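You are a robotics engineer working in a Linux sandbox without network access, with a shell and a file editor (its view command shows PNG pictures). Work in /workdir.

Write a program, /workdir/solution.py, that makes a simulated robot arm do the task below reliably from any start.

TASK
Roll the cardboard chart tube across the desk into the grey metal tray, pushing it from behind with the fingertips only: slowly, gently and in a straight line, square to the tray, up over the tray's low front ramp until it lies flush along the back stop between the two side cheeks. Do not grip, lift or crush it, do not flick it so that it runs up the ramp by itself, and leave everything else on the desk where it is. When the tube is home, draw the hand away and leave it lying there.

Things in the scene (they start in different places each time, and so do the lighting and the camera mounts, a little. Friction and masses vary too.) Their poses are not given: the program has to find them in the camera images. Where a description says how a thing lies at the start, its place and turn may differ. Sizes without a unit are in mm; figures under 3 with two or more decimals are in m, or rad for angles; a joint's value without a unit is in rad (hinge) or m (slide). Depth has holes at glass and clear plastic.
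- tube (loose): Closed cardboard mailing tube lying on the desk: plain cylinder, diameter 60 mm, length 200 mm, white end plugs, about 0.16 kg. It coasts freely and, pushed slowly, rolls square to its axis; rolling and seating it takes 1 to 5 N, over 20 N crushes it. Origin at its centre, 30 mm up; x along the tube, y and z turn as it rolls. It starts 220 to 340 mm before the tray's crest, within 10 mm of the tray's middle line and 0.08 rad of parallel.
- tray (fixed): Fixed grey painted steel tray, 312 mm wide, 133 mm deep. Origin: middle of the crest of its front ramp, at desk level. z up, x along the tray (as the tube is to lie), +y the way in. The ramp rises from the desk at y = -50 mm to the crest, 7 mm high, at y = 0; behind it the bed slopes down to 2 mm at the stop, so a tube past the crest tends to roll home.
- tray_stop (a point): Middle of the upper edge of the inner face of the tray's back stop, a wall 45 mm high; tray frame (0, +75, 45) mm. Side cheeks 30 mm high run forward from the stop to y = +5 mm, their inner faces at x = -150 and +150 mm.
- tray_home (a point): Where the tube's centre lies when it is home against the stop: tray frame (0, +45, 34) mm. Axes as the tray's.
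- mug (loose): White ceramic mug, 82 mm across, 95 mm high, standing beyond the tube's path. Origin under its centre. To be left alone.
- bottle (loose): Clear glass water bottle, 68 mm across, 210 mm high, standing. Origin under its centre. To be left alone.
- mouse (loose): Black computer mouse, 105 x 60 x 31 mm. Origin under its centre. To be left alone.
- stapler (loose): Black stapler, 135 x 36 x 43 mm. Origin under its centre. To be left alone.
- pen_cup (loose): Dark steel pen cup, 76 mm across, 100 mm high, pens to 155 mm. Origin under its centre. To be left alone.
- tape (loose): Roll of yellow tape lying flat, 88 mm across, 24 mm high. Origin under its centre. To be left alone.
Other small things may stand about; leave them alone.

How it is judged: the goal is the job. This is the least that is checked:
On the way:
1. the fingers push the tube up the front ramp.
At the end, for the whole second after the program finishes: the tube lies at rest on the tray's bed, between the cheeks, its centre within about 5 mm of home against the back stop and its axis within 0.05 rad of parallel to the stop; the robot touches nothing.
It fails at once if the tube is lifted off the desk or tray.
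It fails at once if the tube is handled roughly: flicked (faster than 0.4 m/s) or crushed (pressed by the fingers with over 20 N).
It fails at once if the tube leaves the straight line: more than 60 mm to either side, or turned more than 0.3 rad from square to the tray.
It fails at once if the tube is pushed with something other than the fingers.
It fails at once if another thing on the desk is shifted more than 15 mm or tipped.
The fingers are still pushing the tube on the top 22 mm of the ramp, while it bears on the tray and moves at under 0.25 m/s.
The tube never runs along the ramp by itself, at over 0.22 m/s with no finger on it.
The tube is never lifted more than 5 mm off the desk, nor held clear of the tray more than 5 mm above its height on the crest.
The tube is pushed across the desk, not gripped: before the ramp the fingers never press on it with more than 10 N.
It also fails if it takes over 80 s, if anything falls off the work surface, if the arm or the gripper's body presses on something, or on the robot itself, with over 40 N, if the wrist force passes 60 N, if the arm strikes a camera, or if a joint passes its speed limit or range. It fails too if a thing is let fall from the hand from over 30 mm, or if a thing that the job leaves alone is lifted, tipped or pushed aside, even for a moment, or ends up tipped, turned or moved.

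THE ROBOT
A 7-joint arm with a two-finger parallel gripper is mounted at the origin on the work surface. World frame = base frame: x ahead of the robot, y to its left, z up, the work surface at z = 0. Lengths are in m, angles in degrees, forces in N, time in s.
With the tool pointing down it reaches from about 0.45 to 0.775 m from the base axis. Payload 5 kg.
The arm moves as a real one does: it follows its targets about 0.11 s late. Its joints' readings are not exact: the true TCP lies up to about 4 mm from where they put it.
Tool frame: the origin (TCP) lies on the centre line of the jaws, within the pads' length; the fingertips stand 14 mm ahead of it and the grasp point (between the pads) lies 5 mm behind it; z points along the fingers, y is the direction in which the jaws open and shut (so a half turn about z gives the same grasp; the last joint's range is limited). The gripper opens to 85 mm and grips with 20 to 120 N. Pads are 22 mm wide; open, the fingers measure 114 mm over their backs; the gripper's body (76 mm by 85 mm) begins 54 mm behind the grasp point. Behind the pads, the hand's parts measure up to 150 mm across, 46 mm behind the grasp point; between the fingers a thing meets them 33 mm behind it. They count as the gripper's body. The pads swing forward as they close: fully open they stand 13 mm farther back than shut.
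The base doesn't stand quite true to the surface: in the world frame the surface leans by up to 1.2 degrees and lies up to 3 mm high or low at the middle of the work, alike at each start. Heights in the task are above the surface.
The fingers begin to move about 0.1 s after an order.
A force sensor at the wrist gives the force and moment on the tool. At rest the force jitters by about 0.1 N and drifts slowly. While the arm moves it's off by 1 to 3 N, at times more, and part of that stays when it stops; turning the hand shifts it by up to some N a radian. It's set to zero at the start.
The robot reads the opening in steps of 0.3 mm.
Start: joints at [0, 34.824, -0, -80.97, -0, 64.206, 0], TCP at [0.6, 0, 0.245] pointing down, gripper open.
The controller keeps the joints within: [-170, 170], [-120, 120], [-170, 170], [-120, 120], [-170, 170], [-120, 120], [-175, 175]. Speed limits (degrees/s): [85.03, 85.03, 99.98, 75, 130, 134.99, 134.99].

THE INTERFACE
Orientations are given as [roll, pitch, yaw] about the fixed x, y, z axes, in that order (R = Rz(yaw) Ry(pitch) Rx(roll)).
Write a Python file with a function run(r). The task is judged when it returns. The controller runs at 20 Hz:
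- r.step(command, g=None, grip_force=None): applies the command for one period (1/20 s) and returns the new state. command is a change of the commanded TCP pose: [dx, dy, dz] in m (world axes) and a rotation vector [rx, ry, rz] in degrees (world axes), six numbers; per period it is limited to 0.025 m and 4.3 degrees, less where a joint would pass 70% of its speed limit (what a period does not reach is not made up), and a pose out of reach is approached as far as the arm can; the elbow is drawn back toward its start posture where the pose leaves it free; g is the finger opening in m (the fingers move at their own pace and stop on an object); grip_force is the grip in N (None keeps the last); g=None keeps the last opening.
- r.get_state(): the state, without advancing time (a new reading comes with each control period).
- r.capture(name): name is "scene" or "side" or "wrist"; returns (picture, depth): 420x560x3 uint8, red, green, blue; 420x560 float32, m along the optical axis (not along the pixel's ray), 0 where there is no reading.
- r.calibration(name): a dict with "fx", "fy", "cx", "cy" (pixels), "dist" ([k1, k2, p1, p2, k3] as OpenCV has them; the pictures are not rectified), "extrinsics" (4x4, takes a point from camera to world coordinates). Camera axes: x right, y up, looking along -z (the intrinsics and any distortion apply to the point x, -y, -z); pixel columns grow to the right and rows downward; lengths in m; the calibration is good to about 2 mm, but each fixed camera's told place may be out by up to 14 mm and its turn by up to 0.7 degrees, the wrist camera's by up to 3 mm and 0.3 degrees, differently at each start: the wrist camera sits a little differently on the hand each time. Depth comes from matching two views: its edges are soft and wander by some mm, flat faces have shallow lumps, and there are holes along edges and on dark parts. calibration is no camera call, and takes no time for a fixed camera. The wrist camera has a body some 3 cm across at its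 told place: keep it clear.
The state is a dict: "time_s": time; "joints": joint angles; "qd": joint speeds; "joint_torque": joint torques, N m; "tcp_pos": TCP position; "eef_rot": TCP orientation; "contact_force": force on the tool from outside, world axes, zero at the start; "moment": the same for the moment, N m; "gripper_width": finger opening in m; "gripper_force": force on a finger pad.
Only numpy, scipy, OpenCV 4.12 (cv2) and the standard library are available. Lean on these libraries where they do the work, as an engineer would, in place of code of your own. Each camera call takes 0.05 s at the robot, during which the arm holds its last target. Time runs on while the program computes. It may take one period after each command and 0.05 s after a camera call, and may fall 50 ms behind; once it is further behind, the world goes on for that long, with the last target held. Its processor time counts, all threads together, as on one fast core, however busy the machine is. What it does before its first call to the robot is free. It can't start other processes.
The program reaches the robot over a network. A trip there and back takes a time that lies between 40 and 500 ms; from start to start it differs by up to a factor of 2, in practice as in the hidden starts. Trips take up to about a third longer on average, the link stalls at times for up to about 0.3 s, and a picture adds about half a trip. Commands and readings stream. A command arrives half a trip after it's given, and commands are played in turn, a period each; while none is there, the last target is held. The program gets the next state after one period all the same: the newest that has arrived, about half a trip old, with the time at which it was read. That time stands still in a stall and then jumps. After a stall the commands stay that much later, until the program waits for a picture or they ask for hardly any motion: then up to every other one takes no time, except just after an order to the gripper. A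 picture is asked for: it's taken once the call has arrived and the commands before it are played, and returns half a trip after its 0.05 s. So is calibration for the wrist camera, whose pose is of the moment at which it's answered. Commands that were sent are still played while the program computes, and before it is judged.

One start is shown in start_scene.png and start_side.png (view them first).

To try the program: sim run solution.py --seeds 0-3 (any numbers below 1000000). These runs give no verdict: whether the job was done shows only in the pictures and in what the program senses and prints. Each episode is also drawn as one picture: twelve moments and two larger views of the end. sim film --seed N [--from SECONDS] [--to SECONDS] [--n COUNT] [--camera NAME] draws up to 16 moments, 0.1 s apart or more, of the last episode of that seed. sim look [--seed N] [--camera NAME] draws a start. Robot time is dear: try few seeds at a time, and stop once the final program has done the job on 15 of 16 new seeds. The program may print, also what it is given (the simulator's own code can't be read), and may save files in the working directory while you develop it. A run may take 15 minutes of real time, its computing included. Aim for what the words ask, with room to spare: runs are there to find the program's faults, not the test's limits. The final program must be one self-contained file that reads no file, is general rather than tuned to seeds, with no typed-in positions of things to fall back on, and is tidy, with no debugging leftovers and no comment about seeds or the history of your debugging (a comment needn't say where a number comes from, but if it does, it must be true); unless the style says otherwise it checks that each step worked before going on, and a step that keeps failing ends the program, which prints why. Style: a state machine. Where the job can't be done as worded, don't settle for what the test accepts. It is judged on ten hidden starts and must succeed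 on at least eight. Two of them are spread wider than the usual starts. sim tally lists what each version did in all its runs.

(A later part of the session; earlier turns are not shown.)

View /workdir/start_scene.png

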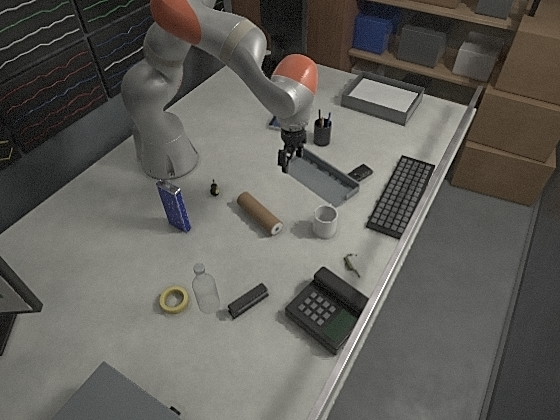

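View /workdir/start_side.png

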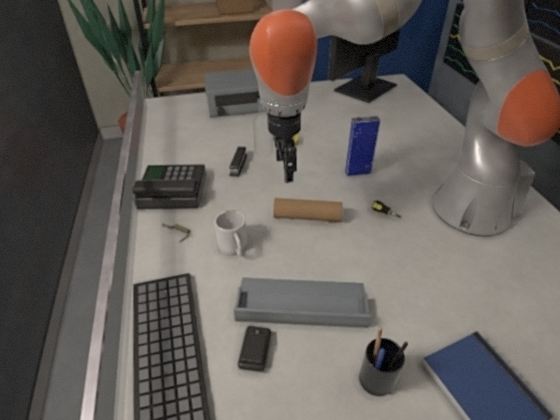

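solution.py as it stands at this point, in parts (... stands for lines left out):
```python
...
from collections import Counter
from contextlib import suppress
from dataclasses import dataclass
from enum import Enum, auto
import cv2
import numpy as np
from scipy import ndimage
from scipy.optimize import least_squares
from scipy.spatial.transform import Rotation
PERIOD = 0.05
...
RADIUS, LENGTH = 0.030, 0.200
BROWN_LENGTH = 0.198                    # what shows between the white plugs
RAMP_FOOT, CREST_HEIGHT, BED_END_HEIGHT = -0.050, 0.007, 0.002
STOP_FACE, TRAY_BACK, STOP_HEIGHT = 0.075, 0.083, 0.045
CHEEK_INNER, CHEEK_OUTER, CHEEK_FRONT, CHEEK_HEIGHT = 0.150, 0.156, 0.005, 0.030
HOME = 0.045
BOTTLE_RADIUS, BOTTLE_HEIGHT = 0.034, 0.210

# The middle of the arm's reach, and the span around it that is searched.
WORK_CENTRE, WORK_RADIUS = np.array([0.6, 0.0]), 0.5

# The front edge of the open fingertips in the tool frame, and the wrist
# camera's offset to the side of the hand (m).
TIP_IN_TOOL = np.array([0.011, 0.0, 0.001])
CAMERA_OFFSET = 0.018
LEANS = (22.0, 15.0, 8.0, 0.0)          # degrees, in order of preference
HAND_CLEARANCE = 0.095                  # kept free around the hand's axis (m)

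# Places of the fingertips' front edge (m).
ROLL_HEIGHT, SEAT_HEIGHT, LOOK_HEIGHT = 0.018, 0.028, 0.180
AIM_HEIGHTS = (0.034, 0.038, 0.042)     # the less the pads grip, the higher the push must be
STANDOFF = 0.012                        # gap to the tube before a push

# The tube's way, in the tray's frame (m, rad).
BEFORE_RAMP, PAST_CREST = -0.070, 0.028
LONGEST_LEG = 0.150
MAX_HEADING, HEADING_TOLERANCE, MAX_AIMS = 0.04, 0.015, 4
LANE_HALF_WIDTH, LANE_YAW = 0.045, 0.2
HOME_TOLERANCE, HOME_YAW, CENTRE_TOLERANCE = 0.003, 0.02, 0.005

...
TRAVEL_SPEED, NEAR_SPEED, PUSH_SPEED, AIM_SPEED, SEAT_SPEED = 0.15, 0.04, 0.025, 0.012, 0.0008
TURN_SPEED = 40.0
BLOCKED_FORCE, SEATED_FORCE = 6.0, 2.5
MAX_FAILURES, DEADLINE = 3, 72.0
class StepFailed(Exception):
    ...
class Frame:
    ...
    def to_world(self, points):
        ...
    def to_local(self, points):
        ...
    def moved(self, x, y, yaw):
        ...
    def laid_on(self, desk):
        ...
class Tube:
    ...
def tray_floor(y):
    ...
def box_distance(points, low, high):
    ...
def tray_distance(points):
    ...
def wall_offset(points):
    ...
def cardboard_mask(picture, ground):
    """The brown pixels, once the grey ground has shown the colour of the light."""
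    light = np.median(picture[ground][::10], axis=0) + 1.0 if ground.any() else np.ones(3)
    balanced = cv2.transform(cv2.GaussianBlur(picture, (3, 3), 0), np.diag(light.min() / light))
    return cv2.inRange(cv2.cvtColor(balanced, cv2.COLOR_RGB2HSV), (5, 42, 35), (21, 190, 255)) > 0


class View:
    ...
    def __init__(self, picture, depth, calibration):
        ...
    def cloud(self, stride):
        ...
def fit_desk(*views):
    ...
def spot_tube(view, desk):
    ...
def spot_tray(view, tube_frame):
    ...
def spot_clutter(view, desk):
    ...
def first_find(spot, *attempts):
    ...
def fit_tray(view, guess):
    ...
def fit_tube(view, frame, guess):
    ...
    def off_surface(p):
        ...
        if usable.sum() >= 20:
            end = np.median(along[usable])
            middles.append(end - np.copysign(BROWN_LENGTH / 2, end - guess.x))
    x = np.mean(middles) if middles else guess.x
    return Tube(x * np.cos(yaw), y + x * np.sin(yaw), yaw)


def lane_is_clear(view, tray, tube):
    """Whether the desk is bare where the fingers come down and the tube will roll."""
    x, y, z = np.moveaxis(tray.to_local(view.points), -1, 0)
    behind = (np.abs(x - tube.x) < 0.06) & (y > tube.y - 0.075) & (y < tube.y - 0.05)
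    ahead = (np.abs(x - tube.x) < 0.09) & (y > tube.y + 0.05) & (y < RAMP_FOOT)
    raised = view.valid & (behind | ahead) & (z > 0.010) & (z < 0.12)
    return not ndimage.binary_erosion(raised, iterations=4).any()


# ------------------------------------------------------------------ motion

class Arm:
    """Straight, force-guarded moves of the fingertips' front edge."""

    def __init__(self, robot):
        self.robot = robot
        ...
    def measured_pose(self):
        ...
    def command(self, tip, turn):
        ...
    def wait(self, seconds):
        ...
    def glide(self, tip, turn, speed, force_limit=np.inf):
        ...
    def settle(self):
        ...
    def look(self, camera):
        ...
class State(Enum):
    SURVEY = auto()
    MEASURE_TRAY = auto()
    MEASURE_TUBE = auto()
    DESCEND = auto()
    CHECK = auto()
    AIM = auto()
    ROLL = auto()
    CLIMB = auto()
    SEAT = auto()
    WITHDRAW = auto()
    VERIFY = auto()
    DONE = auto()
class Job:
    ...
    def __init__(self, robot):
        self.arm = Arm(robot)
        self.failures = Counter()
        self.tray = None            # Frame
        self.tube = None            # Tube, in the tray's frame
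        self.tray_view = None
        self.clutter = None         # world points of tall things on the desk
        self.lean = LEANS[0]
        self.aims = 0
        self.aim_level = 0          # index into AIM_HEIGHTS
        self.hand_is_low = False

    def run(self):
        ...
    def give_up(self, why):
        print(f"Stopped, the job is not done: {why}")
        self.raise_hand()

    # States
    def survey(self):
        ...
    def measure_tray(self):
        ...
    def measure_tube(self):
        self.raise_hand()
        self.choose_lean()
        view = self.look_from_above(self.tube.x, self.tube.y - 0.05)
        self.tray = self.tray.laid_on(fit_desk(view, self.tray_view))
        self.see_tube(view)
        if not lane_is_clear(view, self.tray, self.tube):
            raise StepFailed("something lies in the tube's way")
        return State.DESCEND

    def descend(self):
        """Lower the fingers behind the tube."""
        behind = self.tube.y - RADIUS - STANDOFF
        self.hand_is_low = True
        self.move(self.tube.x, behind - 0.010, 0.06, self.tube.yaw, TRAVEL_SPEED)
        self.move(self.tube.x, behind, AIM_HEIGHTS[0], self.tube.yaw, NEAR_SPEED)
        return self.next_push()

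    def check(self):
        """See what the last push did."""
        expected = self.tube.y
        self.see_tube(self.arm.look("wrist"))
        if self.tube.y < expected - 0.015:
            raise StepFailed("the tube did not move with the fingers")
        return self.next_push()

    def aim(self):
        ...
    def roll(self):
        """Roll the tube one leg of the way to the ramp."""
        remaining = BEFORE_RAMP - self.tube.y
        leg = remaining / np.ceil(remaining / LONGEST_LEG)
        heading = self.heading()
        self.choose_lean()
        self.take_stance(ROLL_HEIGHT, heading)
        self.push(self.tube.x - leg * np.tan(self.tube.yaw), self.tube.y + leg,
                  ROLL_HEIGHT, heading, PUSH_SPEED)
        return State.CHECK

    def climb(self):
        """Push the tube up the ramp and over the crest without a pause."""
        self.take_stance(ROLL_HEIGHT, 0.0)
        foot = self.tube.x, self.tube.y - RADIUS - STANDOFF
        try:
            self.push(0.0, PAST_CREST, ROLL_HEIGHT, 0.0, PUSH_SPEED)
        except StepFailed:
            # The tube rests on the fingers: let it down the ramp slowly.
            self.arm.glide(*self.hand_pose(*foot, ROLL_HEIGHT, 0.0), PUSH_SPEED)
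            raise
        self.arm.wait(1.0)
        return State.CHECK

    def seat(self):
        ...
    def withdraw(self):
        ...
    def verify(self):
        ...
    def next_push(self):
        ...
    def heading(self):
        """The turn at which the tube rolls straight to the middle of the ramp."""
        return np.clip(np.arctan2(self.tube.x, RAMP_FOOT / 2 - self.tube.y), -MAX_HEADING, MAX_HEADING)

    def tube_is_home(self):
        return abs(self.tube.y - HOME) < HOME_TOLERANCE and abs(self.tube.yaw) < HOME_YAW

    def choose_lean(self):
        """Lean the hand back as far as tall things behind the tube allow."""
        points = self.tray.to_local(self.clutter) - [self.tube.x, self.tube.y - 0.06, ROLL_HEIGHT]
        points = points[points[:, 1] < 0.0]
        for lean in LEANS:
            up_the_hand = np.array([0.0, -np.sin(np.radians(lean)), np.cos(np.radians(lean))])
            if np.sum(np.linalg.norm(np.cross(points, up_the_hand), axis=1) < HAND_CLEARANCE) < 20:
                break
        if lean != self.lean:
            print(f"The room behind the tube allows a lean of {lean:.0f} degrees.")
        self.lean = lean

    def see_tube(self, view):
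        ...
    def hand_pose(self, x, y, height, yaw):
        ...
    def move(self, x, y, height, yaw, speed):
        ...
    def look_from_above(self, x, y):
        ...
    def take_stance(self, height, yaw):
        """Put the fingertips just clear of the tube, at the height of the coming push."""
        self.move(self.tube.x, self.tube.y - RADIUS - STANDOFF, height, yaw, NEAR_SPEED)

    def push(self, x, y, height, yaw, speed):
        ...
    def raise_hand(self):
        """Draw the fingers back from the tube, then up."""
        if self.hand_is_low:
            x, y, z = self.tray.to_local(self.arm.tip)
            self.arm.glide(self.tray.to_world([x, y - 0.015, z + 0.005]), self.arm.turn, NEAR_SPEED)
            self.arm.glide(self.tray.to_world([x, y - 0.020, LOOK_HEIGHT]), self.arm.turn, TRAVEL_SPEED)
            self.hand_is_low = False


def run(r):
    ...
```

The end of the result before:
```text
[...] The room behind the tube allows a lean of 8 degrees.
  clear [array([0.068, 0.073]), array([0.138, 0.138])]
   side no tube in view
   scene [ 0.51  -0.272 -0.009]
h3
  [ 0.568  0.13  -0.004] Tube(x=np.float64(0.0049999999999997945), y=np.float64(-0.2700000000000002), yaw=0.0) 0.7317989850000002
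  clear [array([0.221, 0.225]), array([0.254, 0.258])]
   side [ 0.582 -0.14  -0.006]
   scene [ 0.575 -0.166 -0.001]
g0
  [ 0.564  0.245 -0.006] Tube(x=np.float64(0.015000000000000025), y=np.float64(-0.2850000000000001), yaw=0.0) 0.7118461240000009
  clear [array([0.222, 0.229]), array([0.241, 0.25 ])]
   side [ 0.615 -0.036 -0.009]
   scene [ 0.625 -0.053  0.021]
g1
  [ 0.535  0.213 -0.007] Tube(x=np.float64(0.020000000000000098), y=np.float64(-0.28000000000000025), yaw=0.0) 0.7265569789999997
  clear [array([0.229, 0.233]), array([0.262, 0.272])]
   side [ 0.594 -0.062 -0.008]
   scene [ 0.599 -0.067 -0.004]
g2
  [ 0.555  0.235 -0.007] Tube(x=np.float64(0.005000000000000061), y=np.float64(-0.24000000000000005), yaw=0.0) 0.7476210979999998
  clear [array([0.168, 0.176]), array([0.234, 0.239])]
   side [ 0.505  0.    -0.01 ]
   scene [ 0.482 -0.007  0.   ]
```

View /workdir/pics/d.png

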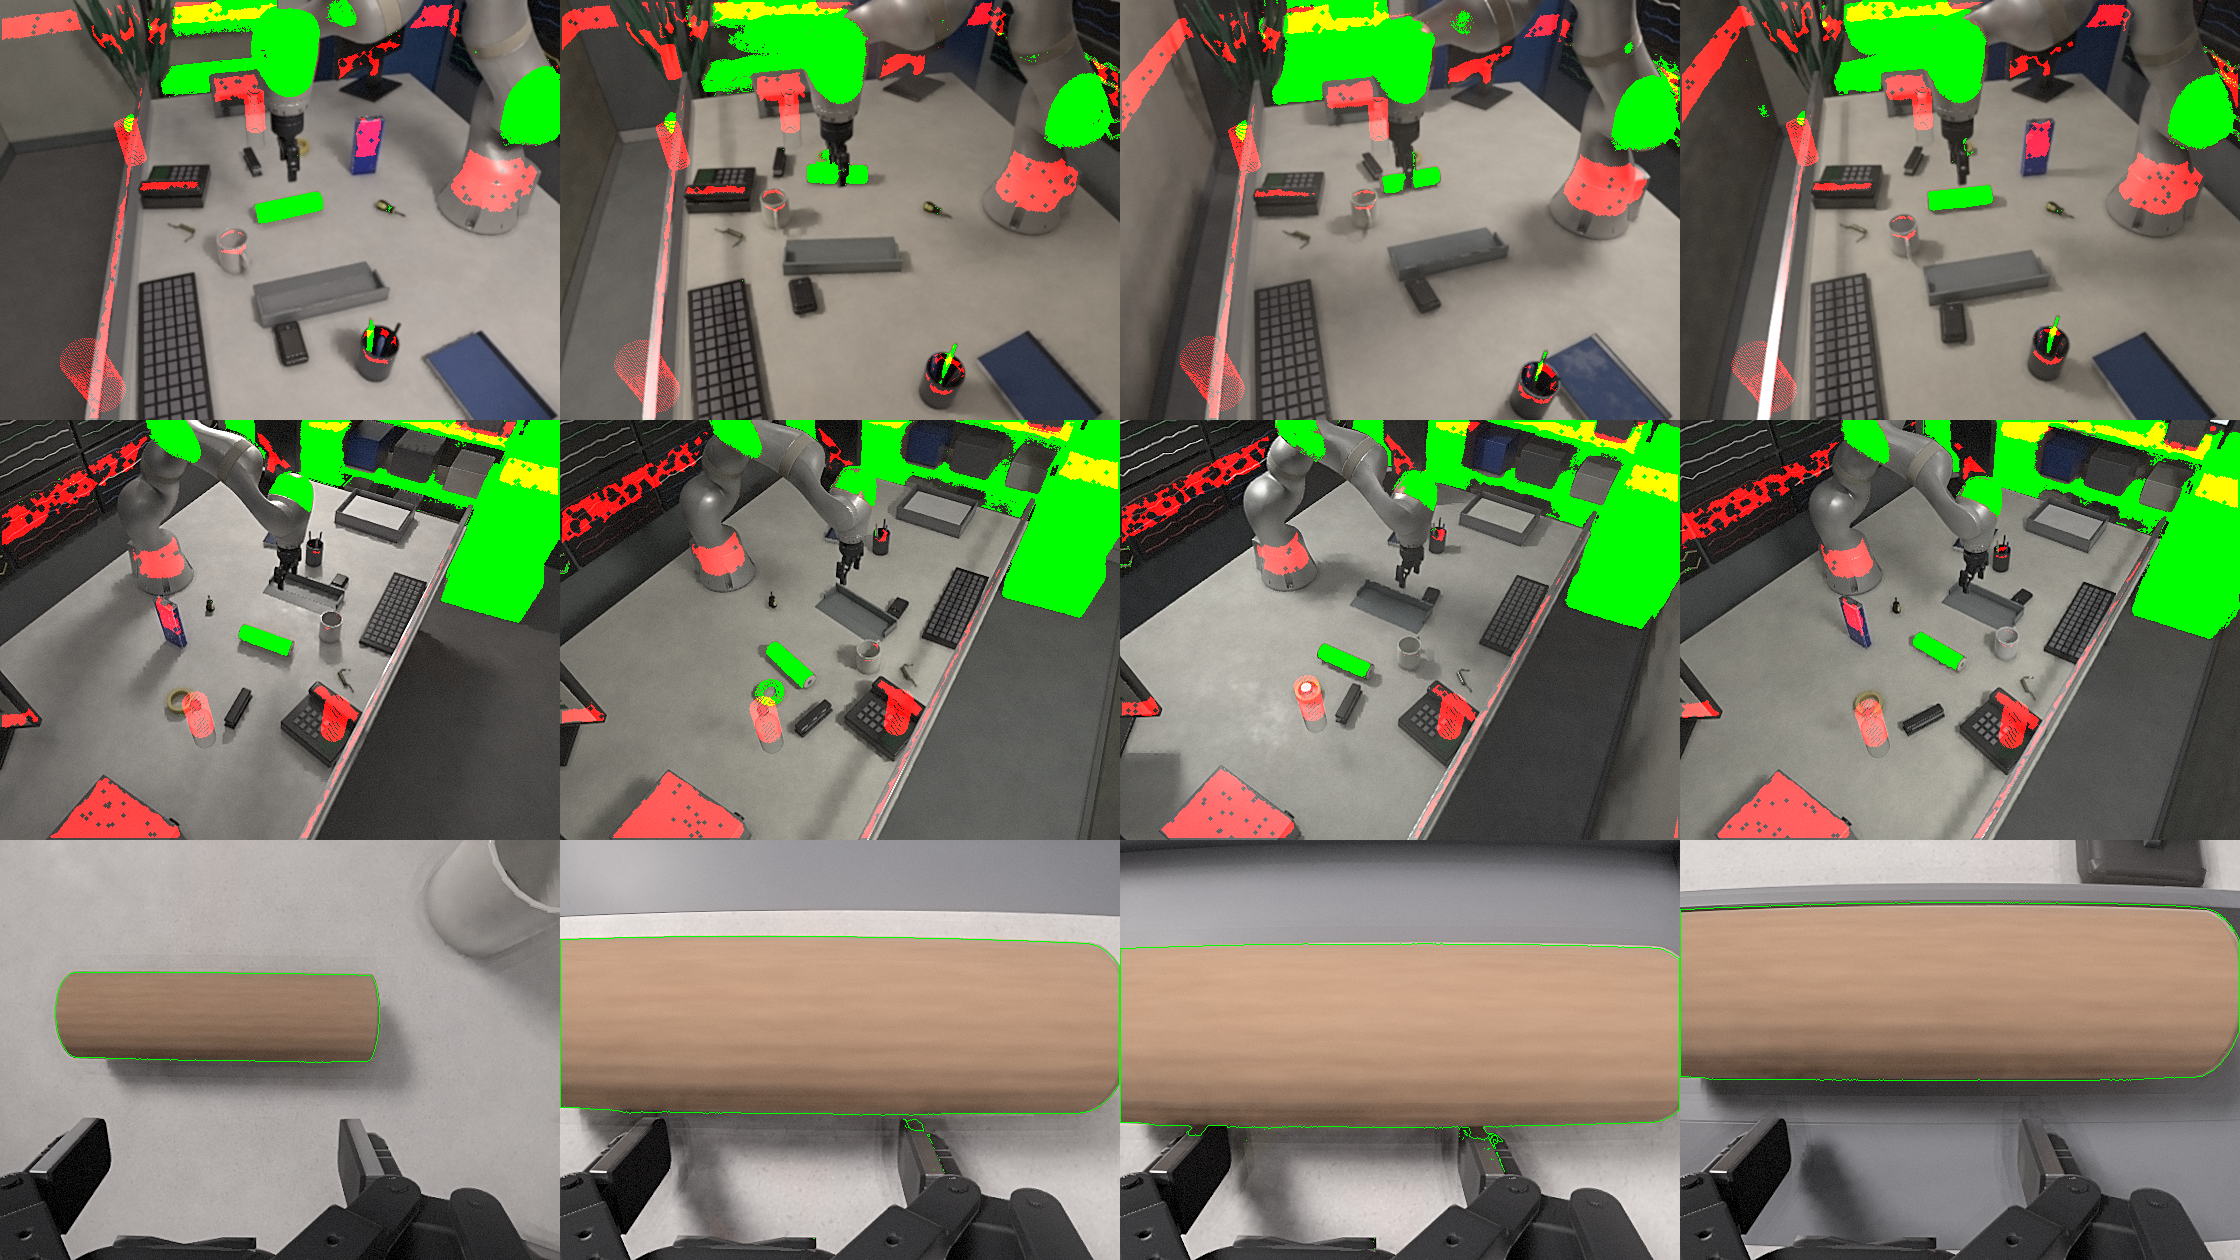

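```bash
cd /workdir; python3 - <<'E'
s=open('solution.py').read()
def rep(a,b):
    global s
    assert s.count(a)==1,a
    s=s.replace(a,b)
rep("(21, 190, 255)","(18, 190, 255)")
rep('''        self.choose_lean()
        view = self.look_from_above(self.tube.x, self.tube.y - 0.05)
''','''        guess = self.tube
        view = self.look_from_above(guess.x, guess.y - 0.05)
''')
rep('''        self.see_tube(view)
        if not lane''','''        self.see_tube(view)
        if np.hypot(self.tube.x - guess.x, self.tube.y - guess.y) > 0.025:
            return State.MEASURE_TUBE       # seen from too far aside: look again from nearer
        if not lane''')
rep('''        self.raise_hand()
        guess''','''        self.raise_hand()
        self.choose_lean()
        guess''')
rep('''        self.hand_is_low = True
''','''        self.choose_lean()
        self.hand_is_low = True
''')
open('solution.py','w').write(s)
E
sim film --seed 205 --from 10 --to 21 --n 12 --camera scene; python3 - <<'E'
import sys,pickle; sys.path.insert(0,'/workdir')
from solution import *
for g in ('h1','h2'):
    d=pickle.load(open(f'/workdir/dev/{g}.pkl','rb')); v=View(*d['scene']); desk=fit_desk(v); tb=spot_tube(v,desk)
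    if tb.axes[0,0]<0: tb=tb.moved(0,0,np.pi)
    L=tb.to_local(v.points); m=ndimage.binary_opening(v.valid&(L[...,2]>.012)&(L[...,2]<.06)&(abs(L[...,0])<.1)&(L[...,1]<-.05)&(L[...,1]>-.25))
    print(g,np.percentile(L[m][:,1],[99,95]))
E
```

View /workdir/pics/part_1_205.png

```text
picture: /workdir/pics/part_1_205.png
h1 [-0.06867257 -0.07294801]
h2 [-0.06257239 -0.07538846]
```

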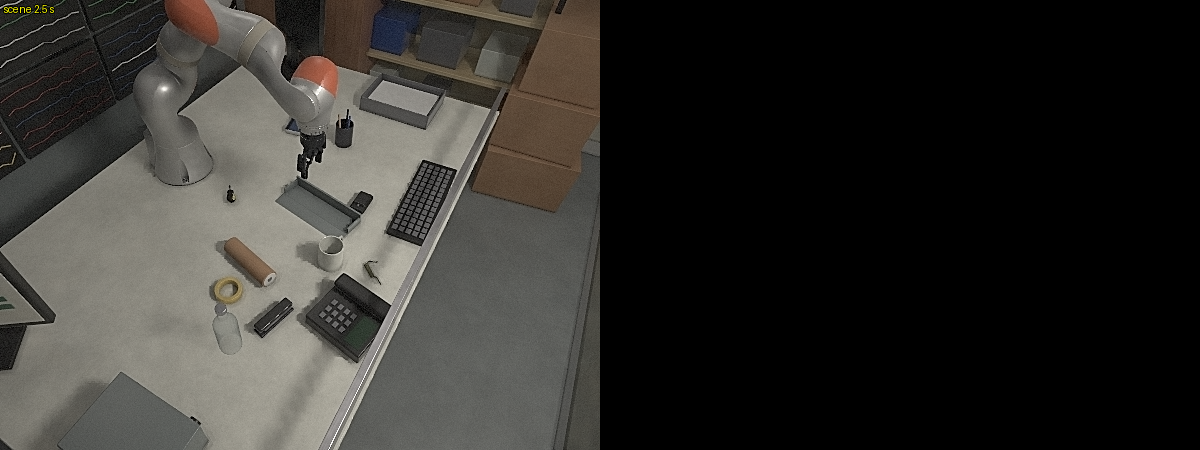

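```bash
cd /workdir; python3 - <<'E'
s=open('solution.py').read()
def rep(a,b):
    global s
    assert s.count(a)==1,a
    s=s.replace(a,b)
a=s.index("def lane_is_clear"); b=s.index("# ------------------------------------------------------------------ motion")
s=s[:a]+'''def things_in_lane(view, tray, tube):
    """Points on other things: in the tube's way, and where the fingers come down behind it."""
    local = tray.to_local(view.points)
    x, y, z = np.moveaxis(local, -1, 0)
    raised = ndimage.binary_opening(view.valid & (z > 0.010) & (z < 0.12), iterations=3)
    ahead = (np.abs(x - tube.x) < 0.09) & (y > tube.y + 0.05) & (y < RAMP_FOOT)
    behind = (np.abs(x - tube.x) < 0.065) & (y < tube.y - 0.045) & (z < 0.05)
    return local[raised & ahead], local[raised & behind]


'''+s[b:]
rep('''        if not lane_is_clear(view, self.tray, self.tube):
            raise StepFailed("something lies in the tube's way")
''','''        ahead, self.behind = things_in_lane(view, self.tray, self.tube)
        if len(ahead) > 100:
            raise StepFailed("something lies in the tube's way")
        self.choose_lean()
        if self.room_behind(self.lean) < LEAST_ROOM:
            raise StepFailed("there is no room for the fingers behind the tube")
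''')
a=s.index("        behind = self.tube.y - RADIUS - STANDOFF"); b=s.index("        return self.next_push()",a)
s=s[:a]+'''        self.hand_is_low = True
        self.move(self.tube.x, self.stance(), 0.07, self.tube.yaw, TRAVEL_SPEED)
        self.take_stance(AIM_HEIGHTS[0], self.tube.yaw)
'''+s[b:]
rep("foot = self.tube.x, self.tube.y - RADIUS - STANDOFF","foot = self.tube.x, self.stance()")
rep("self.move(self.tube.x, self.tube.y - RADIUS - STANDOFF, height","self.move(self.tube.x, self.stance(), height")
rep("        self.lean = LEANS[0]\n","        self.behind = np.empty((0, 3))      # low things behind the tube, in the tray's frame\n        self.lean = LEANS[0]\n")
rep("STANDOFF = 0.012                        # gap to the tube before a push\n","STANDOFF = 0.012                        # gap to the tube before a push\nLEAST_ROOM = 0.006                      # play the fingers need behind the tube\n")
rep("CAMERA_OFFSET = 0.018\n","CAMERA_OFFSET = 0.018\nFINGER_WIDTH = 0.024\n")
rep('''# The front edge of the open fingertips in the tool frame, and the wrist
# camera's offset to the side of the hand (m).''','''# The front edge of the open fingertips in the tool frame, the wrist camera's
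# offset to the side of the hand, and the fingers' size along the push (m).''')
rep('''            if np.sum(np.linalg.norm(np.cross(points, up_the_hand), axis=1) < HAND_CLEARANCE) < 20:
''','''            too_near = np.linalg.norm(np.cross(points, up_the_hand), axis=1) < HAND_CLEARANCE
            if too_near.sum() < 20 and self.room_behind(lean) >= LEAST_ROOM:
''')
rep("as far as tall things behind","as far as the things behind")
rep('''    def choose_lean(self):''','''    def room_behind(self, lean):
        """The play that the fingers have between the tube and the low things behind it."""
        _, y, z = self.behind.T
        nearest = np.max(y + (z - ROLL_HEIGHT) * np.tan(np.radians(lean)), initial=-np.inf)
        return self.tube.y - RADIUS - FINGER_WIDTH - nearest

    def stance(self):
        """Where along the lane the fingertips wait before a push."""
        return self.tube.y - RADIUS - min(STANDOFF, self.room_behind(self.lean) / 2)

    def choose_lean(self):''')
rep("y - 0.015, z + 0.005","y - 0.008, z + 0.005"); rep("y - 0.020, LOOK","y - 0.015, LOOK")
open('solution.py','w').write(s)
open('dev/a.py','w').write(s+'''
class J(Job):
    def descend(self):
        print('room',self.room_behind(self.lean),len(self.behind)); return super().descend()
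def run(r): J(r).run()
''')
E
sim run dev/a.py --seeds 202; sim run dev/a.py --seeds 205-206
```

```text
seed 202: ran (53.51 s, 0.4 s of it while the program computed)
  peaks (forces smoothed over 0.04 s; joint_speed as a share of its limit): {'wrist_N': 1.66, 'joint_speed': 0.28}
  printed:
    Tube at x -6.5 mm, y -287.2 mm, turned +0.051 rad
    Tube at x -6.6 mm, y -286.9 mm, turned +0.054 rad
    room inf 0
    Tube at x -6.8 mm, y -273.2 mm, turned +0.052 rad
    Tube at x -4.5 mm, y -263.9 mm, turned -0.026 rad
    Tube at x -2.0 mm, y -172.1 mm, turned -0.021 rad
    Tube at x +0.2 mm, y -75.1 mm, turned -0.019 rad
    Tube at x +1.3 mm, y +44.9 mm, turned -0.002 rad
    Tube at x +1.0 mm, y +44.8 mm, turned -0.001 rad
    The tube is home.
seed 202 drawn, picture: /workdir/pics/film_34_202.png
1 run
seed 205: ran (46.86 s, 0.35 s of it while the program computed)
  peaks (forces smoothed over 0.04 s; joint_speed as a share of its limit): {'wrist_N': 3.49, 'joint_speed': 0.34}
  printed:
    Tube at x -3.0 mm, y -323.0 mm, turned -0.063 rad
    room 0.012931483870792793 3109
    Tube at x -4.8 mm, y -314.6 mm, turned -0.015 rad
    Tube at x -4.2 mm, y -192.1 mm, turned -0.019 rad
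    Tube at x -1.7 mm, y -69.8 mm, turned -0.029 rad
    Tube at x -0.1 mm, y +45.4 mm, turned -0.001 rad
    Tube at x -0.5 mm, y +45.4 mm, turned +0.001 rad
    The tube is home.
seed 206: ran (47.53 s, 0.33 s of it while the program computed)
  peaks (forces smoothed over 0.04 s; joint_speed as a share of its limit): {'wrist_N': 1.94, 'joint_speed': 0.36}
  printed:
    The room behind the tube allows a lean of 8 degrees.
    Tube at x +4.8 mm, y -310.2 mm, turned +0.033 rad
    room 0.056971975471814484 3491
    Tube at x +5.6 mm, y -303.6 mm, turned +0.020 rad
    Tube at x +3.3 mm, y -187.1 mm, turned +0.024 rad
    The room behind the tube allows a lean of 22 degrees.
    Tube at x +0.5 mm, y -71.2 mm, turned +0.024 rad
    Tube at x +2.3 mm, y +44.9 mm, turned +0.001 rad
    Tube at x +2.3 mm, y +45.0 mm, turned -0.001 rad
    The tube is home.
seed 205 drawn, picture: /workdir/pics/film_36_205.png
seed 206 drawn, picture: /workdir/pics/film_36_206.png
2 run
```

View /workdir/pics/film_36_205.png

```bash
cd /workdir; sim run solution.py --seeds 300-307
```

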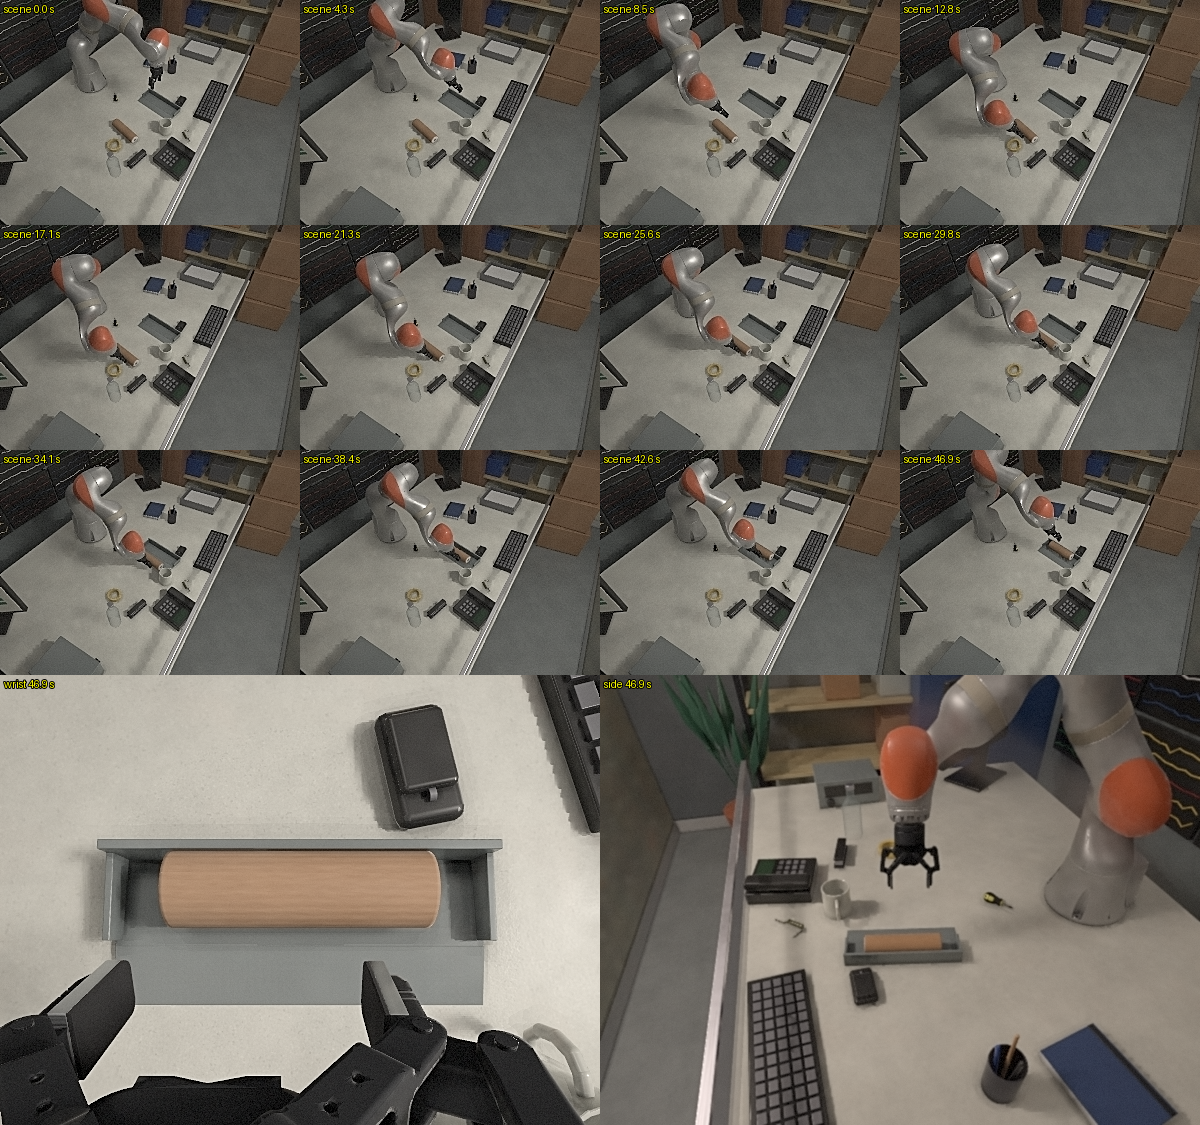

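```text
seed 300: ran (43.72 s, 0.28 s of it while the program computed)
  peaks (forces smoothed over 0.04 s; joint_speed as a share of its limit): {'wrist_N': 1.73, 'joint_speed': 0.3}
  printed:
    Tube at x +4.4 mm, y -240.2 mm, turned +0.032 rad
    Tube at x +1.7 mm, y -158.2 mm, turned +0.027 rad
    Tube at x +2.6 mm, y -154.4 mm, turned +0.009 rad
    Tube at x +1.6 mm, y -73.4 mm, turned +0.015 rad
    Tube at x +1.6 mm, y +44.8 mm, turned +0.000 rad
    Tube at x +2.4 mm, y +44.7 mm, turned -0.000 rad
    The tube is home.
seed 301: ran (51.83 s, 0.29 s of it while the program computed)
  peaks (forces smoothed over 0.04 s; joint_speed as a share of its limit): {'wrist_N': 1.97, 'joint_speed': 0.33}
  printed:
    Tube at x +6.1 mm, y -252.4 mm, turned -0.075 rad
    Tube at x +6.1 mm, y -252.1 mm, turned -0.072 rad
    Tube at x +4.3 mm, y -239.5 mm, turned +0.027 rad
    Tube at x +2.0 mm, y -158.9 mm, turned +0.020 rad
    Tube at x +0.2 mm, y -74.2 mm, turned +0.013 rad
    Tube at x +2.2 mm, y +44.3 mm, turned -0.000 rad
    Tube at x +1.4 mm, y +44.5 mm, turned -0.002 rad
    The tube is home.
seed 302: ran (48.13 s, 0.26 s of it while the program computed)
  peaks (forces smoothed over 0.04 s; joint_speed as a share of its limit): {'wrist_N': 1.98, 'joint_speed': 0.24}
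  printed:
    Tube at x +5.9 mm, y -234.2 mm, turned +0.061 rad
    Tube at x +6.5 mm, y -230.1 mm, turned +0.032 rad
    Tube at x +3.9 mm, y -155.1 mm, turned +0.029 rad
    Tube at x +1.4 mm, y -75.0 mm, turned +0.027 rad
    Tube at x +2.6 mm, y +45.3 mm, turned -0.002 rad
    Tube at x +2.9 mm, y +45.2 mm, turned -0.003 rad
    The tube is home.
seed 303: ran (48.28 s, 0.28 s of it while the program computed)
  peaks (forces smoothed over 0.04 s; joint_speed as a share of its limit): {'wrist_N': 2.22, 'joint_speed': 0.25}
  printed:
    Tube at x +4.8 mm, y -327.0 mm, turned +0.054 rad
    Tube at x +6.5 mm, y -318.7 mm, turned +0.014 rad
    Tube at x +4.3 mm, y -195.7 mm, turned +0.018 rad
    Tube at x +2.1 mm, y -71.4 mm, turned +0.021 rad
    Tube at x +2.4 mm, y +44.4 mm, turned +0.000 rad
    Tube at x +2.2 mm, y +44.9 mm, turned -0.000 rad
    The tube is home.
seed 304: ran (47.23 s, 0.28 s of it while the program computed)
  peaks (forces smoothed over 0.04 s; joint_speed as a share of its limit): {'wrist_N': 1.46, 'joint_speed': 0.33}
  printed:
    Tube at x +2.7 mm, y -335.7 mm, turned +0.019 rad
    Tube at x +0.2 mm, y -203.0 mm, turned +0.014 rad
    Tube at x -1.7 mm, y -70.1 mm, turned +0.012 rad
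    Tube at x +1.9 mm, y +44.8 mm, turned +0.001 rad
    Tube at x +1.6 mm, y +45.0 mm, turned +0.000 rad
    The tube is home.
seed 305: ran (44.94 s, 0.28 s of it while the program computed)
  peaks (forces smoothed over 0.04 s; joint_speed as a share of its limit): {'wrist_N': 2.63, 'joint_speed': 0.28}
  printed:
    Tube at x +2.1 mm, y -264.0 mm, turned -0.027 rad
    Tube at x +1.2 mm, y -256.3 mm, turned +0.010 rad
    Tube at x +0.6 mm, y -165.0 mm, turned +0.007 rad
    Tube at x -0.1 mm, y -72.0 mm, turned +0.006 rad
    Tube at x +1.7 mm, y +45.4 mm, turned +0.001 rad
    Tube at x +1.8 mm, y +45.2 mm, turned +0.002 rad
    The tube is home.
seed 306: ran (48.68 s, 0.28 s of it while the program computed)
  peaks (forces smoothed over 0.04 s; joint_speed as a share of its limit): {'wrist_N': 1.89, 'joint_speed': 0.31}
  printed:
    Tube at x -9.3 mm, y -264.7 mm, turned +0.073 rad
    Tube at x -6.5 mm, y -251.2 mm, turned -0.040 rad
    Tube at x -3.1 mm, y -164.0 mm, turned -0.036 rad
    Tube at x +0.3 mm, y -73.3 mm, turned -0.033 rad
    Tube at x +1.0 mm, y +45.0 mm, turned -0.001 rad
    Tube at x +1.5 mm, y +45.1 mm, turned -0.001 rad
    The tube is home.
seed 307: ran (43.74 s, 0.31 s of it while the program computed)
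  peaks (forces smoothed over 0.04 s; joint_speed as a share of its limit): {'wrist_N': 1.6, 'joint_speed': 0.29}
  printed:
    Tube at x -2.6 mm, y -265.0 mm, turned +0.031 rad
    Tube at x -1.6 mm, y -256.4 mm, turned -0.008 rad
    Tube at x -0.7 mm, y -164.0 mm, turned -0.003 rad
    Tube at x +0.5 mm, y -70.9 mm, turned -0.000 rad
    Tube at x +0.9 mm, y +44.7 mm, turned +0.001 rad
    Tube at x +1.3 mm, y +45.1 mm, turned -0.002 rad
    The tube is home.
seed 300 drawn, picture: /workdir/pics/film_44_300.png
seed 301 drawn, picture: /workdir/pics/film_44_301.png
seed 302 drawn, picture: /workdir/pics/film_44_302.png
seed 303 drawn, picture: /workdir/pics/film_44_303.png
seed 304 drawn, picture: /workdir/pics/film_44_304.png
seed 305 drawn, picture: /workdir/pics/film_44_305.png
seed 306 drawn, picture: /workdir/pics/film_44_306.png
seed 307 drawn, picture: /workdir/pics/film_44_307.png
8 run
```

```bash
cd /workdir; sim run solution.py --seeds 308-315 | grep -v drawn; python3 - <<'E'
import cv2,glob,numpy as np
t=[]
for s in range(300,316):
    im=cv2.imread(glob.glob(f'/workdir/pics/film_*_{s}.png')[0])
    a,b=im[:225,:300],im[450:675,900:1200]
    a=a.copy(); a[12:]=a[12:]
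    d=cv2.absdiff(a,b)*3
    t.append(np.hstack([d,cv2.resize(im[675:,:600],(300,225),interpolation=cv2.INTER_AREA)]))
cv2.imwrite('/workdir/pics/d.png',np.vstack([np.hstack(t[i:i+4]) for i in range(0,16,4)]))
E
sim tally | tail -20; sed -n 1,70p solution.py
```

View /workdir/pics/d.png

```text
seed 308: ran (46.35 s, 0.28 s of it while the program computed)
  peaks (forces smoothed over 0.04 s; joint_speed as a share of its limit): {'wrist_N': 2.59, 'joint_speed': 0.32}
  printed:
    The room behind the tube allows a lean of 15 degrees.
    Tube at x -7.3 mm, y -330.8 mm, turned +0.043 rad
    Tube at x -4.6 mm, y -318.8 mm, turned -0.022 rad
    The room behind the tube allows a lean of 22 degrees.
    Tube at x -1.3 mm, y -194.1 mm, turned -0.016 rad
    Tube at x +1.2 mm, y -69.5 mm, turned -0.013 rad
    Tube at x +1.0 mm, y +44.4 mm, turned +0.001 rad
    Tube at x +0.7 mm, y +45.1 mm, turned -0.001 rad
    The tube is home.
seed 309: ran (42.57 s, 0.28 s of it while the program computed)
  peaks (forces smoothed over 0.04 s; joint_speed as a share of its limit): {'wrist_N': 1.54, 'joint_speed': 0.35}
  printed:
    Tube at x -6.1 mm, y -264.1 mm, turned -0.031 rad
    Tube at x -3.4 mm, y -167.0 mm, turned -0.028 rad
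    Tube at x -0.4 mm, y -70.0 mm, turned -0.026 rad
    Tube at x +0.3 mm, y +45.7 mm, turned +0.000 rad
    Tube at x +0.7 mm, y +45.3 mm, turned -0.001 rad
    The tube is home.
seed 310: ran (49.44 s, 0.31 s of it while the program computed)
  peaks (forces smoothed over 0.04 s; joint_speed as a share of its limit): {'wrist_N': 1.81, 'joint_speed': 0.31}
  printed:
    Tube at x -5.5 mm, y -309.9 mm, turned +0.030 rad
    Tube at x -3.9 mm, y -300.8 mm, turned -0.022 rad
    Tube at x -1.3 mm, y -186.5 mm, turned -0.017 rad
    Tube at x +0.9 mm, y -71.2 mm, turned -0.012 rad
    Tube at x +0.9 mm, y +44.5 mm, turned +0.003 rad
    Tube at x +1.1 mm, y +44.9 mm, turned +0.001 rad
    The tube is home.
seed 311: ran (45.6 s, 0.28 s of it while the program computed)
  peaks (forces smoothed over 0.04 s; joint_speed as a share of its limit): {'wrist_N': 1.9, 'joint_speed': 0.4}
  printed:
    The room behind the tube allows a lean of 15 degrees.
    Tube at x +6.1 mm, y -308.2 mm, turned +0.019 rad
    The room behind the tube allows a lean of 8 degrees.
    Tube at x +3.9 mm, y -190.4 mm, turned +0.019 rad
    The room behind the tube allows a lean of 22 degrees.
    Tube at x +1.6 mm, y -72.4 mm, turned +0.020 rad
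    Tube at x +2.1 mm, y +44.1 mm, turned +0.001 rad
    Tube at x +1.5 mm, y +44.8 mm, turned -0.001 rad
    The tube is home.
seed 312: ran (44.1 s, 0.27 s of it while the program computed)
  peaks (forces smoothed over 0.04 s; joint_speed as a share of its limit): {'wrist_N': 1.49, 'joint_speed': 0.27}
  printed:
    Tube at x -1.6 mm, y -310.0 mm, turned +0.015 rad
    Tube at x -1.0 mm, y -305.3 mm, turned -0.008 rad
    Tube at x +0.1 mm, y -189.5 mm, turned -0.003 rad
    Tube at x +0.4 mm, y -72.7 mm, turned -0.001 rad
    Tube at x +1.4 mm, y +44.4 mm, turned -0.000 rad
    Tube at x +1.5 mm, y +44.9 mm, turned -0.003 rad
    The tube is home.
seed 313: ran (47.45 s, 0.27 s of it while the program computed)
  peaks (forces smoothed over 0.04 s; joint_speed as a share of its limit): {'wrist_N': 1.97, 'joint_speed': 0.32}
  printed:
    Tube at x +0.0 mm, y -300.9 mm, turned +0.033 rad
    Tube at x +1.8 mm, y -292.8 mm, turned +0.003 rad
    Tube at x +1.4 mm, y -182.0 mm, turned +0.010 rad
    Tube at x +0.3 mm, y -70.8 mm, turned +0.012 rad
    Tube at x +2.2 mm, y +44.8 mm, turned +0.001 rad
    Tube at x +1.5 mm, y +45.0 mm, turned +0.001 rad
    The tube is home.
seed 314: ran (46.92 s, 0.3 s of it while the program computed)
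  peaks (forces smoothed over 0.04 s; joint_speed as a share of its limit): {'wrist_N': 2.21, 'joint_speed': 0.31}
  printed:
    Tube at x -9.4 mm, y -307.9 mm, turned -0.036 rad
    Tube at x -9.4 mm, y -307.6 mm, turned -0.037 rad
    Tube at x -4.7 mm, y -190.8 mm, turned -0.035 rad
    Tube at x -0.2 mm, y -72.0 mm, turned -0.031 rad
    Tube at x +0.5 mm, y +44.6 mm, turned -0.004 rad
    Tube at x -0.2 mm, y +44.8 mm, turned -0.003 rad
    The tube is home.
seed 315: ran (44.63 s, 0.28 s of it while the program computed)
  peaks (forces smoothed over 0.04 s; joint_speed as a share of its limit): {'wrist_N': 1.84, 'joint_speed': 0.31}
  printed:
    Tube at x -7.0 mm, y -287.4 mm, turned -0.014 rad
    Tube at x -4.5 mm, y -181.3 mm, turned -0.021 rad
    Tube at x -0.9 mm, y -73.1 mm, turned -0.028 rad
    Tube at x +0.2 mm, y +45.2 mm, turned +0.000 rad
    Tube at x -0.0 mm, y +45.1 mm, turned -0.001 rad
    The tube is home.
8 run
versions 1-1: 1 runs
version 2, dev/grab.py: 2 runs, on seeds 1-2; peak wrist force 2 N, highest fall 0 mm, largest shift of a thing to be left alone 0 mm
version 3, dev/exp.py: 1 runs, on seeds 2; peak wrist force 2 N, highest fall 0 mm, largest shift of a thing to be left alone 0 mm
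version 4, dev/exp.py: 2 runs, on seeds 2-3; peak wrist force 6 N, highest fall 0 mm, largest shift of a thing to be left alone 0 mm
version 5, dev/exp.py: 1 runs, on seeds 1; peak wrist force 12 N, highest fall 0 mm, largest shift of a thing to be left alone 0 mm
version 6, solution.py: 4 runs, on seeds 2-5; peak wrist force 3 N, highest fall 0 mm, largest shift of a thing to be left alone 0 mm
version 7, dev/a.py: 1 runs, on seeds 6; peak wrist force 6 N, highest fall 0 mm, largest shift of a thing to be left alone 0 mm
version 8, dev/b.py: 1 runs, on seeds 0; peak wrist force 2 N, highest fall 0 mm, largest shift of a thing to be left alone 0 mm
version 9, solution.py: 8 runs, on seeds 100-107; peak wrist force 3 N, highest fall 0 mm, largest shift of a thing to be left alone 0 mm
version 10, solution.py: 8 runs, on seeds 200-207; peak wrist force 3 N, highest fall 0 mm, largest shift of a thing to be left alone 0 mm
version 11, dev/grab2.py: 4 runs, on seeds 202,205-207; peak wrist force 0 N, highest fall 0 mm, largest shift of a thing to be left alone 0 mm
version 12, dev/a.py: 3 runs, on seeds 202,205-206; peak wrist force 4 N, highest fall 0 mm, largest shift of a thing to be left alone 0 mm
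version 13, solution.py as it stands: 16 runs, on seeds 300-315; peak wrist force 3 N, highest fall 0 mm, largest shift of a thing to be left alone 0 mm
"""Roll the chart tube across the desk into its tray with the fingertips.

The fixed cameras find the tube and the tray roughly; the wrist camera measures
them. The open hand, leaning back so that only its two fingertips lead, then
pushes the tube along the tray's middle line, looking at it between pushes.

The pads are grippy, so the height of the push decides what the tube does:
pushed well below its axis it rolls and keeps its heading; pushed just above
its axis it skids, and turns until it lies against both fingertips. A short
skid therefore aims it, and the rest of the desk is crossed rolling.
"""
from collections import Counter
from contextlib import suppress
from dataclasses import dataclass
from enum import Enum, auto

import cv2
import numpy as np
from scipy import ndimage
from scipy.optimize import least_squares
from scipy.spatial.transform import Rotation

PERIOD = 0.05

# The tube, and the tray in its own frame (m).
RADIUS, LENGTH = 0.030, 0.200
BROWN_LENGTH = 0.198                    # what shows between the white plugs
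RAMP_FOOT, CREST_HEIGHT, BED_END_HEIGHT = -0.050, 0.007, 0.002
STOP_FACE, TRAY_BACK, STOP_HEIGHT = 0.075, 0.083, 0.045
CHEEK_INNER, CHEEK_OUTER, CHEEK_FRONT, CHEEK_HEIGHT = 0.150, 0.156, 0.005, 0.030
HOME = 0.045
BOTTLE_RADIUS, BOTTLE_HEIGHT = 0.034, 0.210

# The middle of the arm's reach, and the span around it that is searched.
WORK_CENTRE, WORK_RADIUS = np.array([0.6, 0.0]), 0.5

# The front edge of the open fingertips in the tool frame, the wrist camera's
# offset to the side of the hand, and the fingers' size along the push (m).
TIP_IN_TOOL = np.array([0.011, 0.0, 0.001])
CAMERA_OFFSET = 0.018
FINGER_WIDTH = 0.024
LEANS = (22.0, 15.0, 8.0, 0.0)          # degrees, in order of preference
HAND_CLEARANCE = 0.095                  # kept free around the hand's axis (m)

# Places of the fingertips' front edge (m).
ROLL_HEIGHT, SEAT_HEIGHT, LOOK_HEIGHT = 0.018, 0.028, 0.180
AIM_HEIGHTS = (0.034, 0.038, 0.042)     # the less the pads grip, the higher the push must be
STANDOFF = 0.012                        # gap to the tube before a push
LEAST_ROOM = 0.006                      # play the fingers need behind the tube

# The tube's way, in the tray's frame (m, rad).
BEFORE_RAMP, PAST_CREST = -0.070, 0.028
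LONGEST_LEG = 0.150
MAX_HEADING, HEADING_TOLERANCE, MAX_AIMS = 0.04, 0.015, 4
LANE_HALF_WIDTH, LANE_YAW = 0.045, 0.2
HOME_TOLERANCE, HOME_YAW, CENTRE_TOLERANCE = 0.003, 0.02, 0.005

# Speeds (m/s, degrees/s) and forces (N).
TRAVEL_SPEED, NEAR_SPEED, PUSH_SPEED, AIM_SPEED, SEAT_SPEED = 0.15, 0.04, 0.025, 0.012, 0.0008
TURN_SPEED = 40.0
BLOCKED_FORCE, SEATED_FORCE = 6.0, 2.5

MAX_FAILURES, DEADLINE = 3, 72.0


class StepFailed(Exception):
    """A step did not work; the message says why."""


# ---------------------------------------------------------------- geometry
```

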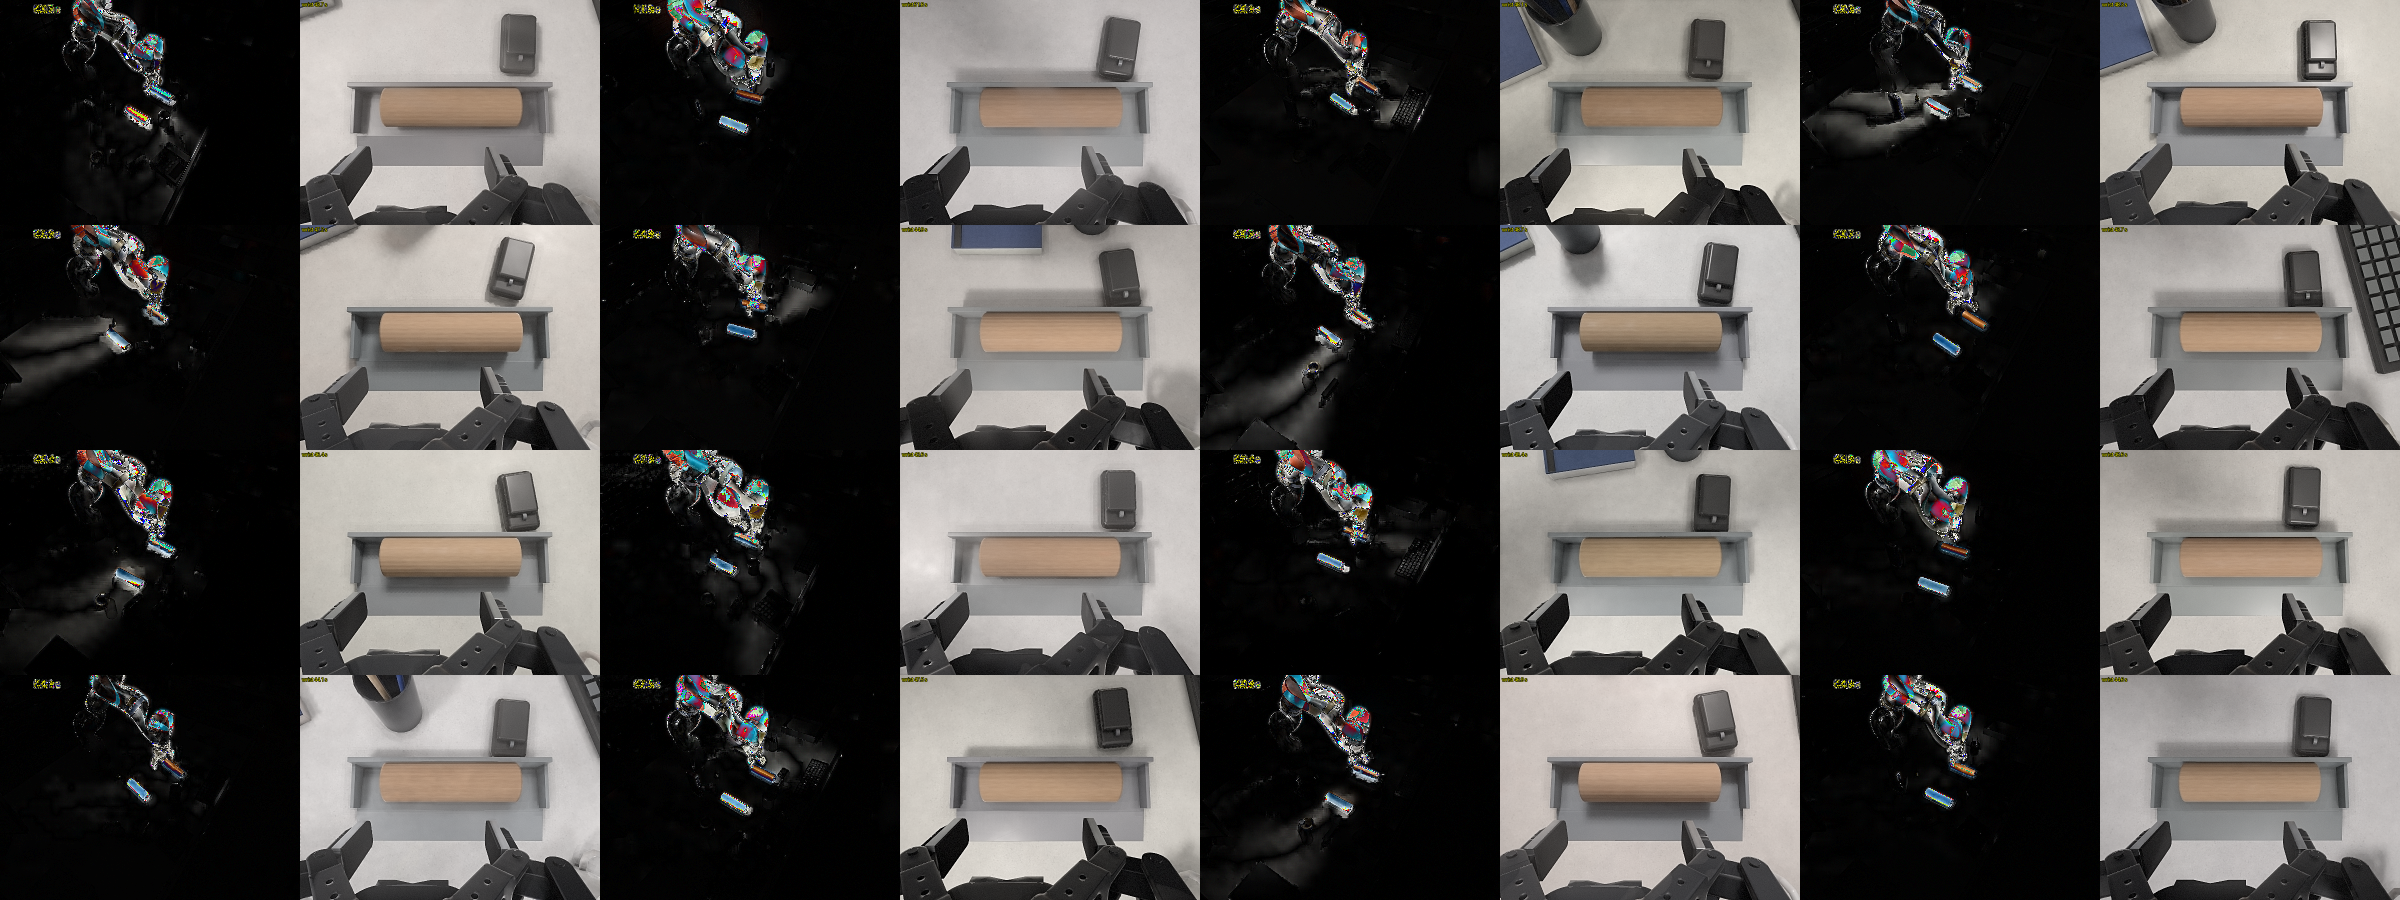

